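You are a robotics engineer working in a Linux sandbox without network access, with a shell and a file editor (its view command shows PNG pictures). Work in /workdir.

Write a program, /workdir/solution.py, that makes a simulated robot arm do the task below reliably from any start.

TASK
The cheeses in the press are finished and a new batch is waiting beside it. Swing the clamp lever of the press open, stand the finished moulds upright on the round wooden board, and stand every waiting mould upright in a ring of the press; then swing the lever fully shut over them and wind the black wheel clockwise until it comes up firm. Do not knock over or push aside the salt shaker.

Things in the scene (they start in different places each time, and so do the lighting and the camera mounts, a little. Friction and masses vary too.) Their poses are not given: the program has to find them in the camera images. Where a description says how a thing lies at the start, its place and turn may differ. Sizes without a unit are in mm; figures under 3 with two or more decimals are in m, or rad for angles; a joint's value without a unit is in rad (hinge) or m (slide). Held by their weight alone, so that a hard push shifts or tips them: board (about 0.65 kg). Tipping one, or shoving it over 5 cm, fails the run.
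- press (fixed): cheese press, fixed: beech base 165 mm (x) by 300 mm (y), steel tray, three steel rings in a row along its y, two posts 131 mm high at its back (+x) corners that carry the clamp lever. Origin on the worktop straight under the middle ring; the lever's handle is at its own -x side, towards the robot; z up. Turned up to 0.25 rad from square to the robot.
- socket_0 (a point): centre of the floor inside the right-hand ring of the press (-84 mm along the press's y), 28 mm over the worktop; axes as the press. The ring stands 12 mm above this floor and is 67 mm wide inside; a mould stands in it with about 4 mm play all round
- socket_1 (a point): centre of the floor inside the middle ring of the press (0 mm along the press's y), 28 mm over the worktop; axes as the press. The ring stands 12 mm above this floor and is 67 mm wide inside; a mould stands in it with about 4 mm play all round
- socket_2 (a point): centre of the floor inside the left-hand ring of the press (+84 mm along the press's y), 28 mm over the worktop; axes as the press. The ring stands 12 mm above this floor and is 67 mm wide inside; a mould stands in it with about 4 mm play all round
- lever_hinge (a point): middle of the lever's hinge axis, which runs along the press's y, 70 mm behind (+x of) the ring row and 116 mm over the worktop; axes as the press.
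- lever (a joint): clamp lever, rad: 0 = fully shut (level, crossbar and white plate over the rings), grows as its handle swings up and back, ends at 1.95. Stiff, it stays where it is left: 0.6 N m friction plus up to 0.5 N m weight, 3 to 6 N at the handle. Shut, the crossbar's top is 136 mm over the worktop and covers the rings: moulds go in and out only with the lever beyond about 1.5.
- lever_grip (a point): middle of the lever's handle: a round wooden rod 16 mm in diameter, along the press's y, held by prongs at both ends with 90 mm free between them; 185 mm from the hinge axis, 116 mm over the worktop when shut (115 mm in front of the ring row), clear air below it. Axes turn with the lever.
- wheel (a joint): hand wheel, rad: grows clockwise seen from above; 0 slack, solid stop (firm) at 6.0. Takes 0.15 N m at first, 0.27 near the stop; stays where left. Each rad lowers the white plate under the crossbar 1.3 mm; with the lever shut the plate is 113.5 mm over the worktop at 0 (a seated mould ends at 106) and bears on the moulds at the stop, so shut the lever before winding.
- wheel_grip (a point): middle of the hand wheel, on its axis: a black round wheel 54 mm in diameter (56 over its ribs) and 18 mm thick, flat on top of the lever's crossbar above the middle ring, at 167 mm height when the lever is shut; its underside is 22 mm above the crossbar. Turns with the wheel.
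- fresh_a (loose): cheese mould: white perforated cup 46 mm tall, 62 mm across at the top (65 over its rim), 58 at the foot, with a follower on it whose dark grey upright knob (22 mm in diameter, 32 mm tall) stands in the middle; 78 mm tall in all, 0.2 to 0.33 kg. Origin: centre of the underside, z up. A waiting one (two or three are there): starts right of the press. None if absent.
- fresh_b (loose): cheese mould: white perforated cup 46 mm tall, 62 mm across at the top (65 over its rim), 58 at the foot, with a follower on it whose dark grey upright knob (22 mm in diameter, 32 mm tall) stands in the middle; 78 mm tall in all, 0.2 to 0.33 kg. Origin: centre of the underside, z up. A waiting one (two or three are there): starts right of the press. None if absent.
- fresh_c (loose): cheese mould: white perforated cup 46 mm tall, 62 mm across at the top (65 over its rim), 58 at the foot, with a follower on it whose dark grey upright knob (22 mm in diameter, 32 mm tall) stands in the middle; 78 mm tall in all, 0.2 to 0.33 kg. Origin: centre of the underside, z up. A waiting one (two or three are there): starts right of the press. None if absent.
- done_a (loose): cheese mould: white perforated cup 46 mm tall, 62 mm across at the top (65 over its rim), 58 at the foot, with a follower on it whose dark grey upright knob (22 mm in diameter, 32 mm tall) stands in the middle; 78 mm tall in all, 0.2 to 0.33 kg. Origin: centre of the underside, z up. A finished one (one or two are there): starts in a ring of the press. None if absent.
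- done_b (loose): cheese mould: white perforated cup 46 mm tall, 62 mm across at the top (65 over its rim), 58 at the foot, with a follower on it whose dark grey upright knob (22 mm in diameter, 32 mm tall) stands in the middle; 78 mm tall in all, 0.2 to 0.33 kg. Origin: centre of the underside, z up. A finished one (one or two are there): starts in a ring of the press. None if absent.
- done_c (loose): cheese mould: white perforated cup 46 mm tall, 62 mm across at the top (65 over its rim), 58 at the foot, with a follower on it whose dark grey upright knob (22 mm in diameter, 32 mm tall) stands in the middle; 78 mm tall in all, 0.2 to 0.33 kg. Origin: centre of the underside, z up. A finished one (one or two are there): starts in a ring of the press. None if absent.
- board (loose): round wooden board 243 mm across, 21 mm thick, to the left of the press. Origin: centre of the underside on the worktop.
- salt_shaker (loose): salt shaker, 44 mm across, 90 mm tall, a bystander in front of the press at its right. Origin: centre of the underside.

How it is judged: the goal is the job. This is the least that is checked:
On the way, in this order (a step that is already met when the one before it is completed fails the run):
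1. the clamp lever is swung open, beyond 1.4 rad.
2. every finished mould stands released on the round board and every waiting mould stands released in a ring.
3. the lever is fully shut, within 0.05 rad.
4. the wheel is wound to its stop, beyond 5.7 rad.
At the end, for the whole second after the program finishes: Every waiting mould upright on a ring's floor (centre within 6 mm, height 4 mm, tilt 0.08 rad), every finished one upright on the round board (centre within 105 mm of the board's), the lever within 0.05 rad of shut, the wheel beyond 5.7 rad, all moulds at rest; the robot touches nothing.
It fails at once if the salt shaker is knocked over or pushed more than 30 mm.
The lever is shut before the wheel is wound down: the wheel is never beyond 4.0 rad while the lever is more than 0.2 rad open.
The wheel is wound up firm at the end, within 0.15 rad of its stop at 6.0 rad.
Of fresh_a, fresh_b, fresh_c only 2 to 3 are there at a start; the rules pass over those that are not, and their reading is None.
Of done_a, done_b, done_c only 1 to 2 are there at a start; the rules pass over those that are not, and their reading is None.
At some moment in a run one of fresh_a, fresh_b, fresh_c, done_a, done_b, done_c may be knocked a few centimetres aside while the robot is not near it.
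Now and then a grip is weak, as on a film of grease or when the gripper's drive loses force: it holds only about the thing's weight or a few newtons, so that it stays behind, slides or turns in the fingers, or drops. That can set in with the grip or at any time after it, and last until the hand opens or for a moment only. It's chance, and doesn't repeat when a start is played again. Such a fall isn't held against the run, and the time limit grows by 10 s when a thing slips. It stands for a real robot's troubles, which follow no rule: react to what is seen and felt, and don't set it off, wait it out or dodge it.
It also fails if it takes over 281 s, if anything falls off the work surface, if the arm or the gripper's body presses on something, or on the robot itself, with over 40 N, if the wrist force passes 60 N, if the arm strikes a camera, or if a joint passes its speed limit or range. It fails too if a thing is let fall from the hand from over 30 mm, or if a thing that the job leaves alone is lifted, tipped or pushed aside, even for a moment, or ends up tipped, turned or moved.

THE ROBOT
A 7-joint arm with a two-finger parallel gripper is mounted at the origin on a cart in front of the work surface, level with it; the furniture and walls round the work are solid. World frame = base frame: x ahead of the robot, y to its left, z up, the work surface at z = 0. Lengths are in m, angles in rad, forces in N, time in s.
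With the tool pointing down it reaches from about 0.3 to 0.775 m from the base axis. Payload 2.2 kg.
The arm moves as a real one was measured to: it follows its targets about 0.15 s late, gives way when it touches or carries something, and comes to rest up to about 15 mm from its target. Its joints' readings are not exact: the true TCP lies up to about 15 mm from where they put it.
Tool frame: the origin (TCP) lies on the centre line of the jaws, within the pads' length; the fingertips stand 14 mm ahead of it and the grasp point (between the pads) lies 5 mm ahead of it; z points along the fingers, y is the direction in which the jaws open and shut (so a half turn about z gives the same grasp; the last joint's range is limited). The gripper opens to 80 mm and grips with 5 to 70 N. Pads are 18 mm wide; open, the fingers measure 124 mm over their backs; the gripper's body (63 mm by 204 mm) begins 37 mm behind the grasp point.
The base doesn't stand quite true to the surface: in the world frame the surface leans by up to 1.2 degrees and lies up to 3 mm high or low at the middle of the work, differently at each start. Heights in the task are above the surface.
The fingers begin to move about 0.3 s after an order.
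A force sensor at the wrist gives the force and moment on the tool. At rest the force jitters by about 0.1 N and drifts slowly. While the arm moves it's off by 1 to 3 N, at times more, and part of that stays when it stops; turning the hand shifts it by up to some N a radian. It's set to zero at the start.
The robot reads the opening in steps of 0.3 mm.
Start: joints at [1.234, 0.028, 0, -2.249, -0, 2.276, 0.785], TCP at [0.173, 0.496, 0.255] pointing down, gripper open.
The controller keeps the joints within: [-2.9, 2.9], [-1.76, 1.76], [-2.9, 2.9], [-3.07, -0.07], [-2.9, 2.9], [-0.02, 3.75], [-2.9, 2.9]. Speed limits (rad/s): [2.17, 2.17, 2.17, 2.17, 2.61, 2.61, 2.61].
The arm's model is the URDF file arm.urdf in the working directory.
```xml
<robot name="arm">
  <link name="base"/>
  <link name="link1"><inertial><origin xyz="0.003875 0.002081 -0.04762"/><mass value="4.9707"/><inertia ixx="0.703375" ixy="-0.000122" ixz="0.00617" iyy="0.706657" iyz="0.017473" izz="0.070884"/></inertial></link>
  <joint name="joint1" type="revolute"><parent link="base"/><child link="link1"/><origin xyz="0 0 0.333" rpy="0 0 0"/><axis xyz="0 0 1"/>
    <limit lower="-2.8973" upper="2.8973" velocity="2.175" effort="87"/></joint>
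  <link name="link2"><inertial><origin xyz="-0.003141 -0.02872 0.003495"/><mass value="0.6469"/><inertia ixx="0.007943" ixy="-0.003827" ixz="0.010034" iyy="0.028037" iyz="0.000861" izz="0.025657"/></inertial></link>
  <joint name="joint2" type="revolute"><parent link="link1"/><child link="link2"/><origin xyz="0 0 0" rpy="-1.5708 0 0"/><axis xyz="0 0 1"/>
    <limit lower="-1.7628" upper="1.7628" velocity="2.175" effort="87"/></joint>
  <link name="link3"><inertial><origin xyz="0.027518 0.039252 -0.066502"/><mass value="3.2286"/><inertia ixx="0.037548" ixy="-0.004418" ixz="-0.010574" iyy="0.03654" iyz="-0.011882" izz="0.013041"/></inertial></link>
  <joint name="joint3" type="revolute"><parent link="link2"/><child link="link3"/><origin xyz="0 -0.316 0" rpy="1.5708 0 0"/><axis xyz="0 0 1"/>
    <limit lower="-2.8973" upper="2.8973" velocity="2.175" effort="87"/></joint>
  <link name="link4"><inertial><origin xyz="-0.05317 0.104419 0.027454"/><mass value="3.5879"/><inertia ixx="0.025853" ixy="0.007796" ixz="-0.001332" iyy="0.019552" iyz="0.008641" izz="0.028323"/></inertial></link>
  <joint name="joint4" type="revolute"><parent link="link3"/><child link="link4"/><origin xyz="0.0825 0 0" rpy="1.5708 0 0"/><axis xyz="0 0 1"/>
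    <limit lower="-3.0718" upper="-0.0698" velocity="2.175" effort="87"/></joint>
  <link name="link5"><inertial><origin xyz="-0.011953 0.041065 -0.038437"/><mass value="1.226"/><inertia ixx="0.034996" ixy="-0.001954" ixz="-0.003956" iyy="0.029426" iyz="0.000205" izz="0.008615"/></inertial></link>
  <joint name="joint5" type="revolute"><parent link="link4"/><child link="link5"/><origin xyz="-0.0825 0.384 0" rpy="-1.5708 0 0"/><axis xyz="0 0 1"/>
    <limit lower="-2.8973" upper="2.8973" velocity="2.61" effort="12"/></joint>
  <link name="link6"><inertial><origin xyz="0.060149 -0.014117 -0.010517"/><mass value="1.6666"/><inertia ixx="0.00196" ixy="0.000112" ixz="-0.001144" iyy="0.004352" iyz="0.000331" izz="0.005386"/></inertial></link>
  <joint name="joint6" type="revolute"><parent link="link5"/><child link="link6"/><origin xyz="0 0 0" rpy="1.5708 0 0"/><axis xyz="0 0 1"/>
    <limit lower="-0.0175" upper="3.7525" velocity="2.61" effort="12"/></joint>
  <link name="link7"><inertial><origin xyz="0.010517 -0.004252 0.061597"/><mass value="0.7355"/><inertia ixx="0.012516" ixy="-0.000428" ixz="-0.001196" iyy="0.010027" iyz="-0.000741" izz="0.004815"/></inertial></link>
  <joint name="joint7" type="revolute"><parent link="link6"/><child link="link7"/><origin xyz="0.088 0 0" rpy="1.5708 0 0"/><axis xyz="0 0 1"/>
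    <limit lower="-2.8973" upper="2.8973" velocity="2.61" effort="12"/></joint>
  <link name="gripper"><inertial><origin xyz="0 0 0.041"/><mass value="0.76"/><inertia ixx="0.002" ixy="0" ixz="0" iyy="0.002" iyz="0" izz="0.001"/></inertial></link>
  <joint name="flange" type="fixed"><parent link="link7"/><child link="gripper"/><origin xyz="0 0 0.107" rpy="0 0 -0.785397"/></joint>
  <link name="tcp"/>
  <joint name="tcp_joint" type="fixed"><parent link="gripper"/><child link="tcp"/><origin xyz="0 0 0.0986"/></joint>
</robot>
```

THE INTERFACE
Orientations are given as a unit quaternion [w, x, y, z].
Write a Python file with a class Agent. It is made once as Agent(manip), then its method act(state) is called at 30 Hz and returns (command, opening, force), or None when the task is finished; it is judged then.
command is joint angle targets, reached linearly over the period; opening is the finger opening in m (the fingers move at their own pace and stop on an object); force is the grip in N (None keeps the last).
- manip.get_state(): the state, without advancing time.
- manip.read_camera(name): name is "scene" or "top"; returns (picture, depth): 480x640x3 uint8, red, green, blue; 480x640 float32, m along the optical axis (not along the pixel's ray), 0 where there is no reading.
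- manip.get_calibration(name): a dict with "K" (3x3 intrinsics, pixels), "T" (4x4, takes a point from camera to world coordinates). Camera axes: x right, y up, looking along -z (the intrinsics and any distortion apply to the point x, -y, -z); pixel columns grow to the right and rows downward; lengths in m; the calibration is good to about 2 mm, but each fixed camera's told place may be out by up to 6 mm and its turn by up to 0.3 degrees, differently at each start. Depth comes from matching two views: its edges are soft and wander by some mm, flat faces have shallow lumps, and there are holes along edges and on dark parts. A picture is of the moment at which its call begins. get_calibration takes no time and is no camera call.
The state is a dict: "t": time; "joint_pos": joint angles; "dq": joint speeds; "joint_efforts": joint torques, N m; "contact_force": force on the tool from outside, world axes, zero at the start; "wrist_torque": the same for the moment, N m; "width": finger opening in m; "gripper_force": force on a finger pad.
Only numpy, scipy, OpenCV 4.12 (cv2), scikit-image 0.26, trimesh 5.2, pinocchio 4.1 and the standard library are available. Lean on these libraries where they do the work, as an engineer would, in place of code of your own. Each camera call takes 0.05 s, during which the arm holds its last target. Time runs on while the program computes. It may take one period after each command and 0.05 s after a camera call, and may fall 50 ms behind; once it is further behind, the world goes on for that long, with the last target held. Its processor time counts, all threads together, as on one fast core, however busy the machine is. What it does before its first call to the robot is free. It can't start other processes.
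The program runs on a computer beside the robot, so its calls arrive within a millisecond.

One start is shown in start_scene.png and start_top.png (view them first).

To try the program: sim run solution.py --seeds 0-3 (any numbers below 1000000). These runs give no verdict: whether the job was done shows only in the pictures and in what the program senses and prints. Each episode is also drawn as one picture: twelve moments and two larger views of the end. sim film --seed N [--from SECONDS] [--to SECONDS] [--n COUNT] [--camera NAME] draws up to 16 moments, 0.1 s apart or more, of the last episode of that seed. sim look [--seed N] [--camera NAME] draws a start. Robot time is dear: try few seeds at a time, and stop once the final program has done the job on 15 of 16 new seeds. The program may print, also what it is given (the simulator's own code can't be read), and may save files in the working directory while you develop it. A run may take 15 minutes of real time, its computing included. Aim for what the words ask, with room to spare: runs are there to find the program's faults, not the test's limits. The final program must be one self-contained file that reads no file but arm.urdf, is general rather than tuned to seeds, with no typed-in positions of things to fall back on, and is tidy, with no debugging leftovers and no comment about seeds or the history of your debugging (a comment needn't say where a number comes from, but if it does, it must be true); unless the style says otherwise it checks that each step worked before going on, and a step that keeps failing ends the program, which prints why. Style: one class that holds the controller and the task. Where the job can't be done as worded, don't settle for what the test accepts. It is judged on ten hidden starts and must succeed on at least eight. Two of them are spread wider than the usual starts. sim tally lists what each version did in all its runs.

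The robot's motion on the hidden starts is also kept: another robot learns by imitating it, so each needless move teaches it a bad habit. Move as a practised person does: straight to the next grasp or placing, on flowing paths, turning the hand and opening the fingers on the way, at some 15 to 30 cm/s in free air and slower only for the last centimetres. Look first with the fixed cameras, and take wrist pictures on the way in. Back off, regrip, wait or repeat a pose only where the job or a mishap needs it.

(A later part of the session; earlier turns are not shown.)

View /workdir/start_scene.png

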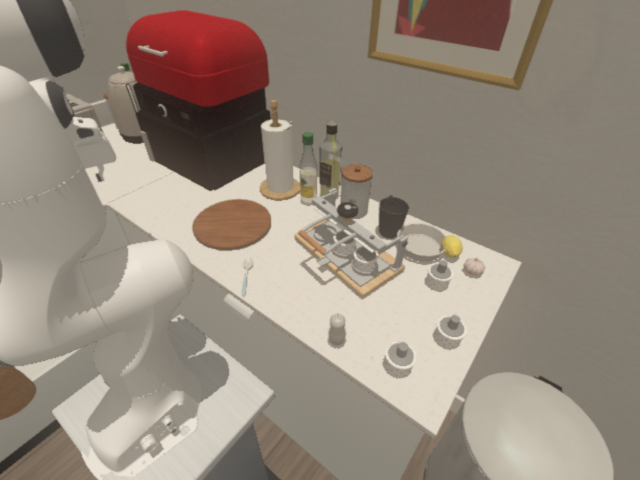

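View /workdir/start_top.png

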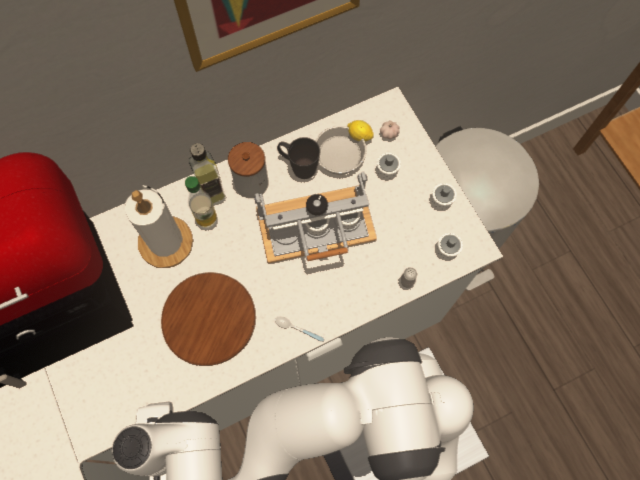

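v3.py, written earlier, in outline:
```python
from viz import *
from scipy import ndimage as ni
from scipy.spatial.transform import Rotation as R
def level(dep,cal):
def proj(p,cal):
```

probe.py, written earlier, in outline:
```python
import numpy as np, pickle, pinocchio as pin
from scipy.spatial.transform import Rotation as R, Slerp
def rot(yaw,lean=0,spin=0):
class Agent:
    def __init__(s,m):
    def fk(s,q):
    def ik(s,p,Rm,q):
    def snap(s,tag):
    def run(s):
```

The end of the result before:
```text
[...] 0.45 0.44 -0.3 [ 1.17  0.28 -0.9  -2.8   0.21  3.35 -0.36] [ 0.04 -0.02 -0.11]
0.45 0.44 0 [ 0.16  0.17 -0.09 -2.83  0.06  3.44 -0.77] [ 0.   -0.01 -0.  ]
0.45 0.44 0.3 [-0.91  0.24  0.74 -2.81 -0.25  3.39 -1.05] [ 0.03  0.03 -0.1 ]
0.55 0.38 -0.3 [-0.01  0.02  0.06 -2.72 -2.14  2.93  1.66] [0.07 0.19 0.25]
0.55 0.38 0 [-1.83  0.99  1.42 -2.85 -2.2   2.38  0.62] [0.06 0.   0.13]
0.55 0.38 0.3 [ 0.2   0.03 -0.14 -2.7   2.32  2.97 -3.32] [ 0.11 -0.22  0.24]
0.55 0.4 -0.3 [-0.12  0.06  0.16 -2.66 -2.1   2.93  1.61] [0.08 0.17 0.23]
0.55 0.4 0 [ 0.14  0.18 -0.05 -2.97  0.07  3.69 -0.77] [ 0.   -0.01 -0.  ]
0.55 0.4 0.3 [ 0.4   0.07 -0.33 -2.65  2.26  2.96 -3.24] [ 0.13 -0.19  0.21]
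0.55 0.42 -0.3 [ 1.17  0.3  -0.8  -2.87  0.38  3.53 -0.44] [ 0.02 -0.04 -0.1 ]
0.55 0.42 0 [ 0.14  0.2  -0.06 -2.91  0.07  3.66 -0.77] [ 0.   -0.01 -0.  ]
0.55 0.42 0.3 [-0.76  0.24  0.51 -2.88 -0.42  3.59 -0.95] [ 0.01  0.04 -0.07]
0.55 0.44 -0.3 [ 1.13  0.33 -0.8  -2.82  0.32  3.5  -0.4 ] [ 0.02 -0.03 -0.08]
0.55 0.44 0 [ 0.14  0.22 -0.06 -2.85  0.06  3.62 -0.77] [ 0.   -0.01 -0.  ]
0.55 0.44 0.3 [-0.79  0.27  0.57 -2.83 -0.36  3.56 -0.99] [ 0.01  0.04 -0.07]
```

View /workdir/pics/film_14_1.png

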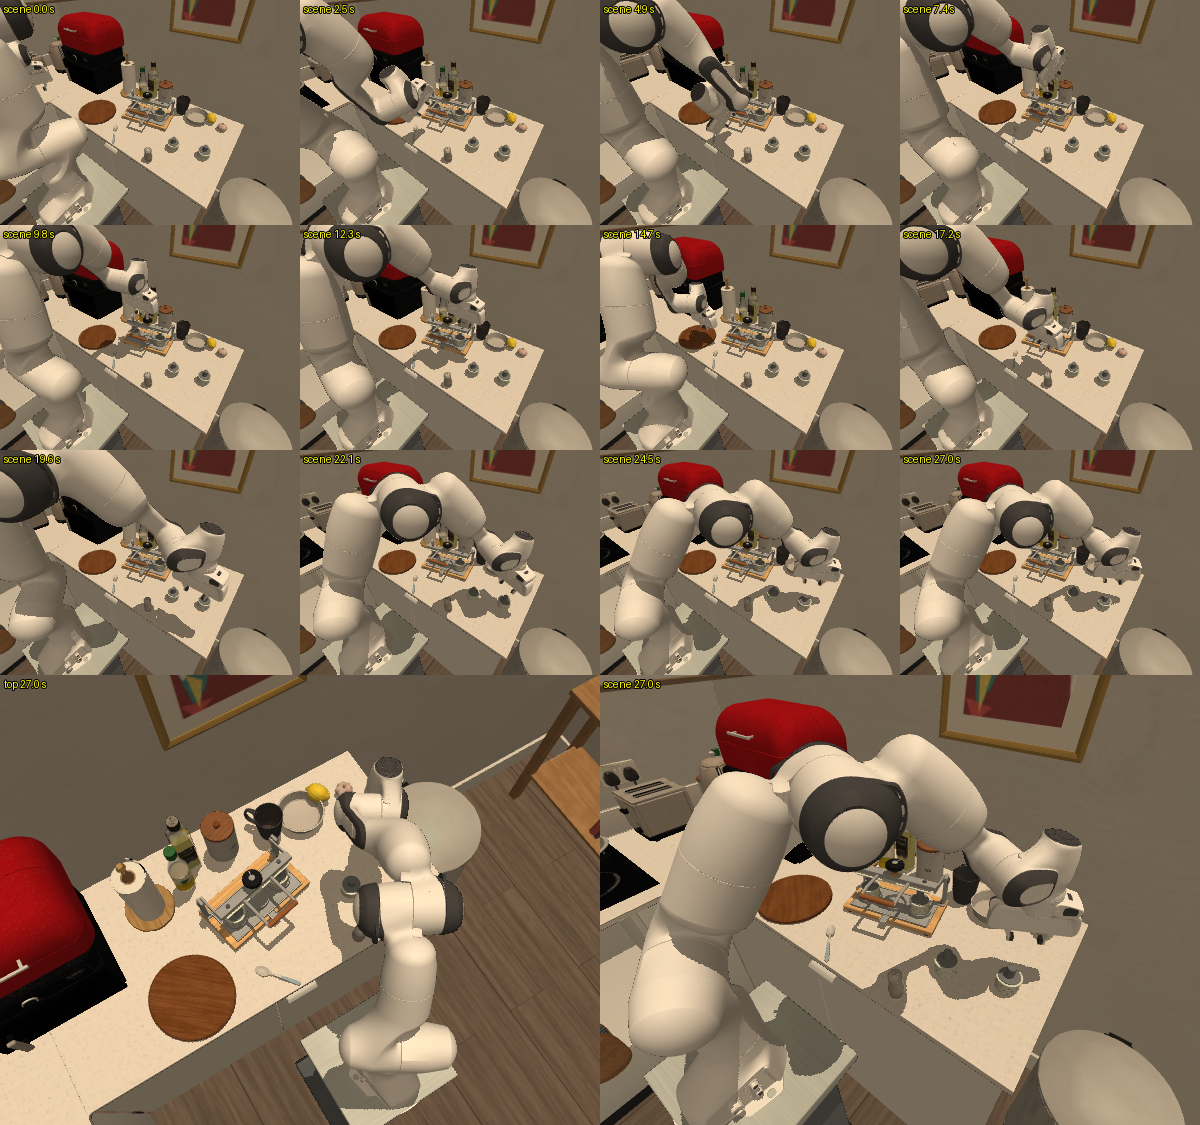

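```bash
cd /workdir; rm data/p_*; cat > probe.py <<'E'
import numpy as np, pickle, pinocchio as pin, time
class Agent:
    def __init__(s,m):
        s.m=m;s.mod=pin.buildModelFromUrdf('arm.urdf');s.dat=s.mod.createData();s.f=s.mod.getFrameId('tcp');s.g=s.run();s.log=[];s.fr=[]
    def fk(s,q):
        pin.framesForwardKinematics(s.mod,s.dat,q);M=s.dat.oMf[s.f];return M.translation.copy(),M.rotation.copy()
    A=np.array([[1,0,0,0,0,0,-1],[0,-1,0,1,0,1,0],[0,0,1,0,0,0,0],[0,0,0,0,1,0,0.]])
    def pose(s,q): return np.r_[s.fk(q)[0],s.A@q+[np.pi/4,0,0,0]]
    def ik(s,p,q):
        for i in range(3):
            J=pin.computeFrameJacobian(s.mod,s.dat,q,s.f,pin.LOCAL_WORLD_ALIGNED)
            q=q+np.linalg.solve(np.vstack([J[:3],s.A]),np.r_[p,0,0]-s.pose(q))
        return q
    def snap(s,tag):
        st=s.m.get_state();t=time.time()
        s.fr.append(dict(tag=tag,st=st,scene=s.m.read_camera('scene'),top=s.m.read_camera('top') if tag!='mov' else None));s.dt=time.time()-t
    def run(s):
        s.q=s.st['joint_pos'].copy();s.w=.08;s.snap('start')
        for p,w in [((.40,.02,.2,1.57,.45),.06),((.39,.02,.16,1.57,.45),.06),((.6,.02,.3,1.57,.3),.06),((.55,.08,.23,0,0),.06),((.55,-.08,.23,0,0),.06),((.45,.2,.23,0,0),.06),((.45,.3,.1,0,0),.022),((.42,.2,.22,0,0),.022),((.38,-.33,.22,0,0),.06),((.38,-.33,.13,0,0),.06),((.57,-.35,.13,-.5,0),.06),((.57,-.35,.13,.5,0),.06),((.575,-.35,.13,.5,0),.06)]:
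            a=s.pose(s.q)[:5];s.w=w;d=p-a
            n=int(30*max(.7,np.linalg.norm(d[:3])/.2,abs(d[3])/1.))
            for i in range(1,n+1):
                u=i/n;u=u*u*(3-2*u);s.q=s.ik(a+d*u,s.q);yield
                if i==int(n*.7):s.snap('mov')
            for i in range(20):yield
            s.snap('rest');print(round(s.dt,2),s.q.round(2),((s.st['joint_pos']-s.q)*1e3).round(1),((s.fk(s.st['joint_pos'])[0]-p[:3])*1e3).round(1),s.st['contact_force'].round(1),s.st['wrist_torque'].round(2))
        k='data/p%.4f'%s.m.get_calibration('top')['T'][0][3]
        pickle.dump(dict(log=s.log,**{c+'_cal':s.m.get_calibration(c) for c in('top','scene')}),open(k+'.pkl','wb'))
        for i,f in enumerate(s.fr):pickle.dump(f,open(k+'_%02d.pkl'%i,'wb'))
    def act(s,st):
        s.st=st
        try: next(s.g)
        except StopIteration: return None
        s.log.append((s.m.get_state(),s.q.copy()));return s.q,s.w,20
E
time sim run probe.py --seeds 0; ls data
```

```text
seed 0: ran (28.01 s, 0.06 s of it while the program computed)
  peaks (forces smoothed over 0.04 s; joint_speed as a share of its limit): {'wrist_N': 2.31, 'joint_speed': 0.61}
  printed:
    4.94 [ 0.05 -0.27  0.   -2.98  0.    3.15 -0.73] [ 17.   -8.1 -15.1  -5.2  -0.  -21.3  18.5] [-4.5  1.3 -2.4] [-0.3  0.1 -0.2] [-0.07  0.65  0.01]
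    4.66 [ 0.05 -0.12  0.   -3.    0.    3.33 -0.73] [ 15.7  -0.1 -14.1   3.    0.  -23.7  17.2] [-2.   0.9 -2.9] [-0.5  0.1  0.2] [-0.07  0.65  0.01]
    4.48 [ 0.03  0.06  0.   -2.17  0.    2.54 -0.75] [ 16.1  -1.1 -14.1 -18.7  -0.   36.5  18.8] [-0.3  1.1 -3.3] [-0.6  0.3  0. ] [-0.06  0.49  0.01]
    4.53 [ 0.14  0.15  0.   -2.16  0.    2.31  0.93] [ -2.9  -6.8   1.7 -23.2  -0.   39.4 -25.2] [-0.5 -0.7 -2.6] [ 0.8 -1.   0.1] [-0.04 -0.02 -0.02]
    4.42 [-0.14  0.15  0.   -2.16  0.    2.31  0.64] [ 10.1  -6.8  -8.9 -21.6  -0.   34.7  11.4] [-0.9  0.7 -2.4] [ 0.9 -0.8 -0. ] [-0.02 -0.02 -0.02]
    4.47 [ 0.42 -0.02  0.   -2.38  0.    2.36  1.2 ] [ -8.7  18.4   7.7  16.7   0.  -19.5 -20. ] [ 1.2  0.  -3.8] [ 1.  -1.  -0.2] [-0.03 -0.09 -0.  ]
    4.42 [ 0.59  0.37  0.   -2.25  0.    2.62  1.37] [ -5.8   6.3   6.    1.3  -0.   -7.9 -22.8] [-2.2 -1.  -3.6] [ 0.9 -1.  -0.1] [-0.02 -0.07 -0.02]
    4.32 [ 0.44 -0.08  0.   -2.48  0.    2.4   1.23] [10.5  7.3 -9.4 -0.8  0.  18.4 16.3] [ 2.1  1.7 -2.1] [ 1.  -0.8  0. ] [-0.04 -0.04 -0.01]
    4.25 [-0.72  0.03  0.   -2.35  0.    2.38  0.07] [ 16.8  -2.4 -15.5 -19.4  -0.   40.2  14.8] [ 0.5  0.3 -3.2] [ 0.8 -0.7  0.3] [-0.03  0.   -0.02]
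    4.34 [-0.72  0.22  0.   -2.39  0.    2.61  0.07] [ 16.8   7.3 -15.5   2.8  -0.  -11.5  14.8] [-1.8  1.7 -3.7] [ 0.7 -0.8  0.2] [-0.06 -0.04 -0.01]
    4.29 [-0.55  0.61  0.   -1.73  0.    2.34  0.73] [ -5.4  -3.1   5.4 -21.    0.   40.  -25. ] [ 0.1 -0.  -3.2] [ 0.7 -1.4  0.2] [-0.06 -0.01 -0.01]
    4.18 [-0.55  0.61  0.   -1.73  0.    2.34 -0.27] [ -5.4  -3.1   5.4 -20.9  -0.   39.9  15. ] [ 0.1 -0.  -3.1] [ 0.5 -0.1  0.1] [-0.03  0.02  0.  ]
    3.16 [-0.55  0.62  0.   -1.71  0.    2.34 -0.26] [ -6.3  -8.3   5.4 -26.5  -0.   40.2  11. ] [-1.2  0.  -1.9] [ 0.5 -0.4  0.1] [-0.03  0.02 -0.  ]
seed 0 drawn, picture: /workdir/pics/film_15_0.png
1 run
p-0.0199.pkl
p-0.0199_00.pkl
p-0.0199_01.pkl
p-0.0199_02.pkl
p-0.0199_03.pkl
p-0.0199_04.pkl
p-0.0199_05.pkl
p-0.0199_06.pkl
p-0.0199_07.pkl
p-0.0199_08.pkl
p-0.0199_09.pkl
p-0.0199_10.pkl
p-0.0199_11.pkl
p-0.0199_12.pkl
p-0.0199_13.pkl
p-0.0199_14.pkl
p-0.0199_15.pkl
p-0.0199_16.pkl
p-0.0199_17.pkl
p-0.0199_18.pkl
p-0.0199_19.pkl
p-0.0199_20.pkl
p-0.0199_21.pkl
p-0.0199_22.pkl
p-0.0199_23.pkl
p-0.0199_24.pkl
p-0.0199_25.pkl
p-0.0199_26.pkl
s0.pkl
s1.pkl
s10.pkl
s11.pkl
s2.pkl
s3.pkl
s4.pkl
s5.pkl
s6.pkl
s7.pkl
s8.pkl
s9.pkl

real	2m53.978s
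user	0m0.104s
sys	0m0.036s
```

```bash
cd /workdir; cat > v4.py <<'E'
from v3 import *
from probe import Agent,pin
a=Agent(None)
D=pickle.load(open('data/p-0.0199.pkl','rb'));F=[pickle.load(open('data/p-0.0199_%02d.pkl'%i,'rb')) for i in range(27)]
if __name__=='__main__':
  T=[]
  for i in (2,4,6,8,10,14,17,20,22,24):
    f=F[i];p,Rm=a.fk(f['st']['joint_pos']);u,v=proj(p,D['scene_cal']).astype(int)
    im,dep=f['scene'];sl=np.s_[v-70:v+26,u-48:u+48];d0=-(p-D['scene_cal']['T'][:3,3])@D['scene_cal']['T'][:3,2]
    A=cv2.resize(im[sl][...,::-1],None,fx=4,fy=4,interpolation=cv2.INTER_CUBIC)
    h=cv2.applyColorMap(np.clip((dep[sl]-d0+.15)/.25*255,0,255).astype(np.uint8),cv2.COLORMAP_TURBO);B=cv2.resize(h,None,fx=4,fy=4,interpolation=0)
    for sg in(-1,1):
        w=(proj(p+Rm@[0,sg*f['st']['width']/2,.014],D['scene_cal'])-[u-48,v-70]+.5)*4
        for I in(A,B):cv2.circle(I,tuple(w.astype(int).tolist()),2,(255,0,255),-1)
    T.append(np.vstack([A,B]))
  cv2.imwrite('pics/a.png',np.vstack([np.hstack(T[:5]),np.hstack(T[5:])]))
  np.set_printoptions(linewidth=200,suppress=True,precision=2)
  L=D['log']
  for k in list(range(0,12))+list(range(195,300,2)):
    st,q=L[k];qm=st['joint_pos'];q=L[max(k-1,0)][1]
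    print(k,'%.3f'%st['t'],a.pose(q)[:4]*1e3,(a.pose(qm)-a.pose(q))[:5]*1e3,st['contact_force'],st['wrist_torque'],round(st['width'],4))
E
python3 v4.py
```

View /workdir/pics/a.png

```text
0 0.100 [ 173.57  495.19  253.05 1234.04] [-0.1   0.23  0.02 -0.15 -0.21] [-0.05 -0.01 -0.  ] [ 0.    0.01 -0.  ] 0.0806
1 0.133 [ 173.57  495.19  253.05 1234.04] [-0.1   0.23  0.03 -0.14 -0.19] [-0.09 -0.06  0.04] [-0.01  0.    0.  ] 0.0806
2 0.167 [ 173.89  494.52  252.98 1234.51] [-0.41  0.9   0.1  -0.62 -0.85] [0.02 0.06 0.03] [ 0.   -0.   -0.01] 0.0806
3 0.200 [ 174.41  493.42  252.85 1235.3 ] [-0.95  2.    0.21 -1.4  -1.92] [-0.19  0.01 -0.04] [-0.01  0.    0.01] 0.0806
4 0.233 [ 175.14  491.89  252.68 1236.38] [-1.69  3.53  0.31 -2.46 -3.51] [-0.23 -0.08 -0.08] [-0.02  0.   -0.  ] 0.0806
5 0.267 [ 176.07  489.95  252.47 1237.75] [-2.62  5.43  0.38 -3.86 -5.64] [-0.01 -0.01 -0.  ] [0.01 0.   0.  ] 0.0806
6 0.300 [ 177.18  487.61  252.21 1239.4 ] [-3.78  7.63  0.41 -5.5  -8.38] [-0.12  0.19  0.28] [ 0.03 -0.01  0.  ] 0.0806
7 0.333 [ 178.48  484.88  251.9  1241.33] [ -5.13  10.01   0.33  -7.5  -11.85] [-0.52  0.25  0.54] [0.02 0.03 0.  ] 0.0806
8 0.367 [ 179.96  481.78  251.56 1243.52] [ -6.55  12.53   0.11 -10.12 -16.14] [-0.78  1.09  0.69] [0.05 0.05 0.01] 0.0806
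9 0.400 [ 181.61  478.32  251.17 1245.97] [ -7.87  15.07  -0.34 -13.56 -21.39] [-1.15  0.61  0.77] [ 0.06  0.06 -0.  ] 0.0806
10 0.433 [ 183.43  474.5   250.74 1248.67] [ -9.    17.55  -1.   -17.19 -27.56] [-0.88  0.4   0.61] [0.08 0.08 0.  ] 0.0793
11 0.467 [ 185.41  470.33  250.28 1251.61] [ -9.85  19.91  -1.78 -20.21 -34.31] [-0.81  0.8  -0.01] [ 0.07  0.08 -0.  ] 0.0773
195 6.950 [ 600.   20.  300. 1570.] [-0.29  1.14 -3.29 -2.72 18.87] [-0.54  0.34  0.09] [-0.06  0.48  0.01] 0.0601
197 7.117 [ 600.   20.  300. 1570.] [-0.29  1.14 -3.29 -2.71 18.89] [-0.54  0.31  0.03] [-0.06  0.49  0.02] 0.0601
199 7.183 [ 599.74   20.32  299.63 1561.71] [-0.02  0.82 -2.91  5.59 20.48] [-0.6   0.37  0.05] [-0.06  0.49  0.01] 0.0601
201 7.250 [ 598.98   21.23  298.57 1537.82] [ 0.72 -0.09 -1.86 29.47 24.97] [-0.53  0.35 -0.09] [-0.06  0.48  0.  ] 0.0601
203 7.317 [ 597.76   22.68  296.87 1499.77] [ 1.71 -1.55 -0.36 67.51 30.89] [-0.29  0.29  0.15] [-0.06  0.47  0.01] 0.0601
205 7.383 [ 596.15   24.62  294.61 1449.02] [  2.66  -3.49   1.32 114.96  36.66] [-0.37  0.15  0.32] [-0.07  0.45  0.03] 0.0601
207 7.450 [ 594.17   26.99  291.84 1387.03] [  3.52  -5.47   3.09 156.41  41.91] [-0.57  0.56  0.2 ] [-0.11  0.45  0.02] 0.0601
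209 7.517 [ 591.89   29.74  288.64 1315.23] [  4.31  -6.9    4.69 189.91  46.64] [-0.13 -0.15  0.29] [-0.1   0.43  0.01] 0.0601
211 7.583 [ 589.33   32.8   285.07 1235.08] [  5.06  -7.78   5.95 216.64  50.77] [ 0.64 -0.05 -0.28] [-0.08  0.42  0.02] 0.0601
213 7.650 [ 586.56   36.13  281.19 1148.04] [  5.78  -8.36   6.79 238.38  54.28] [-1.09 -0.54 -0.  ] [-0.08  0.39  0.01] 0.0601
215 7.717 [ 583.62   39.66  277.06 1055.55] [  6.42  -8.73   7.28 257.28  57.19] [-0.29  0.52 -0.06] [-0.08  0.37  0.01] 0.0601
217 7.783 [580.54  43.35 272.76 959.08] [  6.96  -8.92   7.56 273.25  59.57] [0.53 0.79 0.13] [-0.07  0.35  0.02] 0.0601
219 7.850 [577.39  47.13 268.35 860.06] [  7.36  -8.93   7.71 285.74  61.41] [0.92 0.24 0.78] [-0.06  0.32  0.02] 0.0601
221 7.917 [574.2   50.96 263.88 759.95] [  7.59  -8.87   7.76 294.36  62.7 ] [-0.17  2.02  1.51] [-0.05  0.3   0.01] 0.0601
223 7.983 [571.03  54.77 259.44 660.21] [  7.65  -8.73   7.73 298.99  63.41] [-1.23 -0.52  0.31] [-0.05  0.27  0.01] 0.0601
225 8.050 [567.91  58.51 255.07 562.28] [  7.55  -8.55   7.6  299.5   63.56] [-0.1   0.45 -0.69] [-0.04  0.24  0.01] 0.0601
227 8.117 [564.89  62.13 250.85 467.61] [  7.27  -8.3    7.32 295.95  63.08] [-0.19  0.24  0.76] [-0.06  0.21  0.  ] 0.0601
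229 8.233 [562.03  65.57 246.84 377.67] [  4.4   -5.21   3.58 216.29  48.61] [ 0.44 -0.08  1.07] [-0.04  0.16 -0.01] 0.0601
231 8.300 [559.36  68.77 243.1  293.89] [  4.14  -5.     3.28 213.    48.76] [ 1.05 -0.5  -0.22] [-0.01  0.2  -0.06] 0.0601
233 8.367 [556.93  71.68 239.71 217.74] [  4.67  -5.47   3.71 225.13  52.91] [ 0.3  -1.47  0.01] [-0.03  0.07  0.01] 0.0601
235 8.433 [554.8   74.24 236.72 150.66] [  4.52  -6.3    3.94 221.86  53.53] [-0.04 -1.42  0.29] [-0.06  0.06 -0.01] 0.0601
237 8.500 [553.   76.4 234.2  94.1] [  3.78  -6.46   3.62 206.25  51.14] [ 0.68 -0.64  0.22] [-0.06  0.06 -0.02] 0.0601
239 8.567 [551.58  78.11 232.21  49.52] [  2.73  -5.72   2.71 182.43  47.14] [ 1.53 -1.21 -0.98] [-0.05  0.04 -0.02] 0.0601
241 8.633 [550.59  79.3  230.82  18.37] [  1.59  -4.37   1.36 152.42  42.09] [ 1.12 -2.08 -0.94] [-0.03  0.05 -0.02] 0.0601
243 8.700 [550.07  79.92 230.09   2.1 ] [  0.49  -2.84  -0.23 117.15  36.16] [ 0.63 -1.39  0.24] [-0.02  0.04 -0.02] 0.0601
245 8.767 [550.  80. 230.   0.] [-0.44 -1.47 -1.84 79.2  29.85] [ 1.82 -0.59 -0.41] [-0.02  0.03 -0.03] 0.0601
247 8.833 [550.  80. 230.   0.] [-0.82 -0.83 -2.8  52.33 25.81] [ 0.67 -0.46 -0.61] [-0.02  0.01 -0.02] 0.0601
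249 8.900 [550.  80. 230.   0.] [-0.78 -0.79 -3.09 37.53 24.06] [ 0.92 -1.34 -0.21] [-0.06 -0.01 -0.02] 0.0601
251 8.967 [550.  80. 230.   0.] [-0.66 -0.77 -2.96 30.04 23.49] [ 0.66 -1.53  0.36] [-0.06 -0.02 -0.02] 0.0601
253 9.033 [550.  80. 230.   0.] [-0.55 -0.75 -2.73 26.21 23.34] [ 0.74 -1.24  0.52] [-0.05 -0.   -0.01] 0.0601
255 9.100 [550.  80. 230.   0.] [-0.5  -0.75 -2.62 24.23 23.22] [ 0.64 -0.88  0.08] [-0.04 -0.01 -0.  ] 0.0601
257 9.167 [550.  80. 230.   0.] [-0.51 -0.75 -2.61 23.21 23.12] [ 0.77 -0.91 -0.02] [-0.03 -0.01 -0.01] 0.0601
259 9.233 [550.  80. 230.   0.] [-0.53 -0.75 -2.63 22.7  23.  ] [ 0.71 -1.    0.07] [-0.05 -0.01 -0.02] 0.0601
261 9.300 [550.  80. 230.   0.] [-0.53 -0.75 -2.62 22.45 23.  ] [ 0.82 -1.14  0.11] [-0.06 -0.01 -0.02] 0.0601
263 9.367 [550.  80. 230.   0.] [-0.54 -0.76 -2.62 22.31 22.97] [ 0.92 -1.06  0.06] [-0.06 -0.02 -0.01] 0.0601
265 9.533 [550.    79.19 230.     0.  ] [-0.54  0.07 -2.63 22.19 22.97] [ 0.91 -1.07  0.01] [-0.06 -0.02 -0.01] 0.0601
267 9.600 [550.    73.13 230.     0.  ] [-0.53  6.12 -2.62 22.17 22.98] [ 0.91 -1.06  0.2 ] [-0.05 -0.02 -0.01] 0.0601
269 9.667 [550.    62.06 230.     0.  ] [-0.53 16.91 -2.64 22.1  22.82] [ 0.76 -0.43  0.4 ] [ 0.04 -0.01 -0.01] 0.0601
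271 9.733 [550.    47.11 230.     0.  ] [-0.25 29.13 -2.68 19.17 22.29] [ 0.72  0.92 -0.06] [ 0.15 -0.   -0.  ] 0.0601
273 9.800 [550.    29.38 230.    -0.  ] [ 0.57 39.04 -2.78  9.17 21.28] [0.58 1.65 0.38] [ 0.2  -0.   -0.02] 0.0601
275 9.867 [550.     9.98 230.    -0.  ] [ 1.87 44.49 -2.89  1.79 20.04] [ 0.26  1.02 -0.14] [ 0.17 -0.01 -0.01] 0.0601
277 9.933 [550.    -9.98 230.     0.  ] [ 3.22 45.2  -2.98 -1.37 19.  ] [ 0.01  1.44 -1.04] [ 0.08 -0.03 -0.01] 0.0601
279 10.000 [550.   -29.37 230.     0.  ] [ 4.06 42.32 -3.03 -2.95 18.36] [ 1.08  1.34 -0.88] [-0.01 -0.04 -0.02] 0.0601
281 10.117 [550.   -47.11 230.    -0.  ] [ 3.57 21.14 -3.06 -4.97 18.2 ] [ 2.29 -2.32 -1.57] [-0.19 -0.04 -0.  ] 0.0601
283 10.183 [550.   -62.06 230.     0.  ] [ 2.52 19.12 -3.05 -6.28 18.22] [ 0.43 -1.87 -0.02] [-0.28 -0.01 -0.02] 0.0601
285 10.250 [550.   -73.12 230.     0.  ] [ 1.56 19.28 -3.06 -5.38 18.2 ] [-0.48 -0.79  0.01] [-0.09 -0.02 -0.02] 0.0601
287 10.317 [550.   -79.19 230.     0.  ] [ 0.59 16.16 -3.04 -3.65 18.24] [ 0.83 -1.33 -0.05] [-0.03 -0.03 -0.01] 0.0601
289 10.383 [550. -80. 230.   0.] [-0.46  7.85 -2.98 -2.65 18.4 ] [ 0.77 -1.24 -0.57] [-0.08 -0.01 -0.01] 0.0601
291 10.450 [550. -80. 230.   0.] [-1.24  0.29 -2.7  -2.31 19.04] [ 0.46 -1.49 -0.44] [-0.17 -0.01 -0.02] 0.0601
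293 10.517 [550. -80. 230.   0.] [-1.56 -3.43 -2.45 -1.83 19.62] [ 0.69 -2.34  0.08] [-0.17  0.   -0.01] 0.0601
295 10.583 [550. -80. 230.   0.] [-1.44 -3.28 -2.35 -1.29 19.85] [ 0.73 -1.51  0.32] [-0.11 -0.01 -0.02] 0.0601
297 10.650 [550. -80. 230.   0.] [-1.16 -1.4  -2.37 -1.29 19.83] [ 1.25 -1.2   0.37] [-0.03 -0.03 -0.  ] 0.0601
299 10.717 [550. -80. 230.   0.] [-0.93  0.18 -2.36 -1.29 19.83] [ 0.94 -0.77  0.67] [-0.   -0.02  0.  ] 0.0601
```

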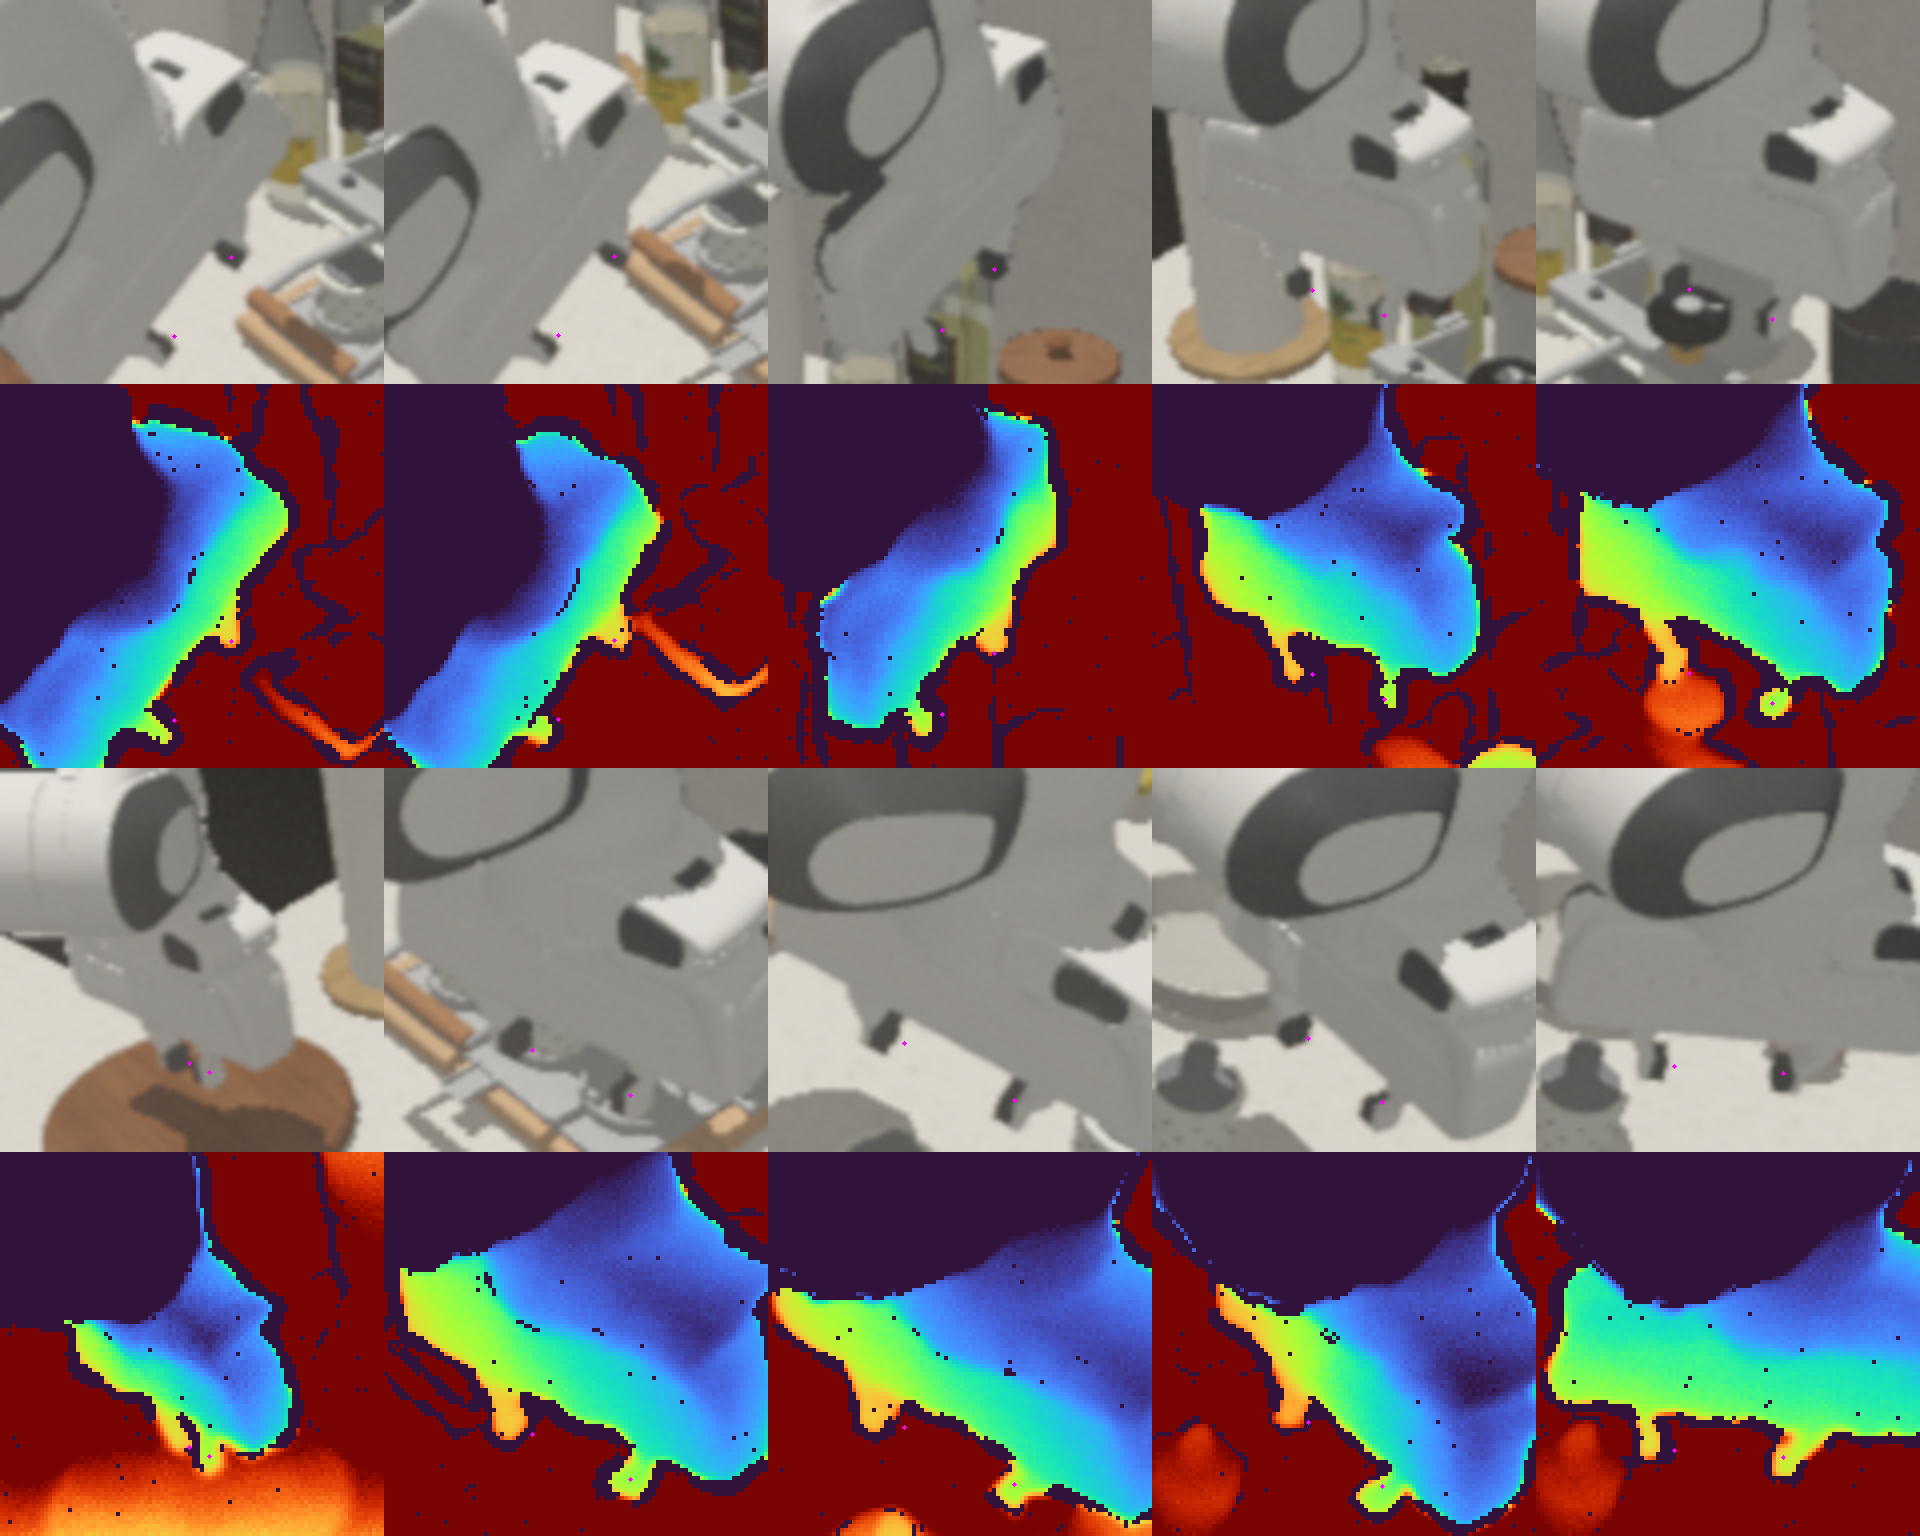

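```bash
cd /workdir; cat > v5.py <<'E'
from v4 import *
T=[]
for i in (2,6,8,10,18,20,22,24):
    f=F[i];p,Rm=a.fk(f['st']['joint_pos']);im,dep=f['scene']
    P=(cloud(dep,D['scene_cal'])-p)@Rm;m=(dep>0)&(abs(P[...,0])<.07)&(abs(P[...,1])<.125)&(P[...,2]<.03)&(P[...,2]>-.16)
    P=P[m];C=im[m][:,::-1]
    V=[]
    for ax,ay,az,w in((1,2,0,250),(0,2,1,140),(1,0,2,250)):
        I=np.full((190*2,w*2,3),255,np.uint8);I[(0 if ay==2 else 30)::40]=220;I[:,(w%40)::40]=220
        k=np.ones(len(P),bool) if ay==2 else (P[:,2]>-.085)
        u=(P[k,ax]*2000+w).astype(int);v=(P[k,ay]*2000+(320 if ay==2 else 190)).astype(int)
        col=cv2.applyColorMap(np.clip((P[k,az]+(.04 if az==2 else 0))/(.12 if az==1 else .05)*128+128,0,255).astype(np.uint8)[:,None],cv2.COLORMAP_TURBO)[:,0];col[C[k].max(1)<85]=0
        for du in(0,1):
          for dv in(0,1):I[np.clip(v+dv,0,379),np.clip(u+du,0,2*w-1)]=col
        V.append(I)
    T.append(np.hstack(V))
cv2.imwrite('pics/a.png',np.hstack([np.vstack(T[:4]),np.vstack(T[4:])]))
E
python3 v5.py
```

View /workdir/pics/a.png

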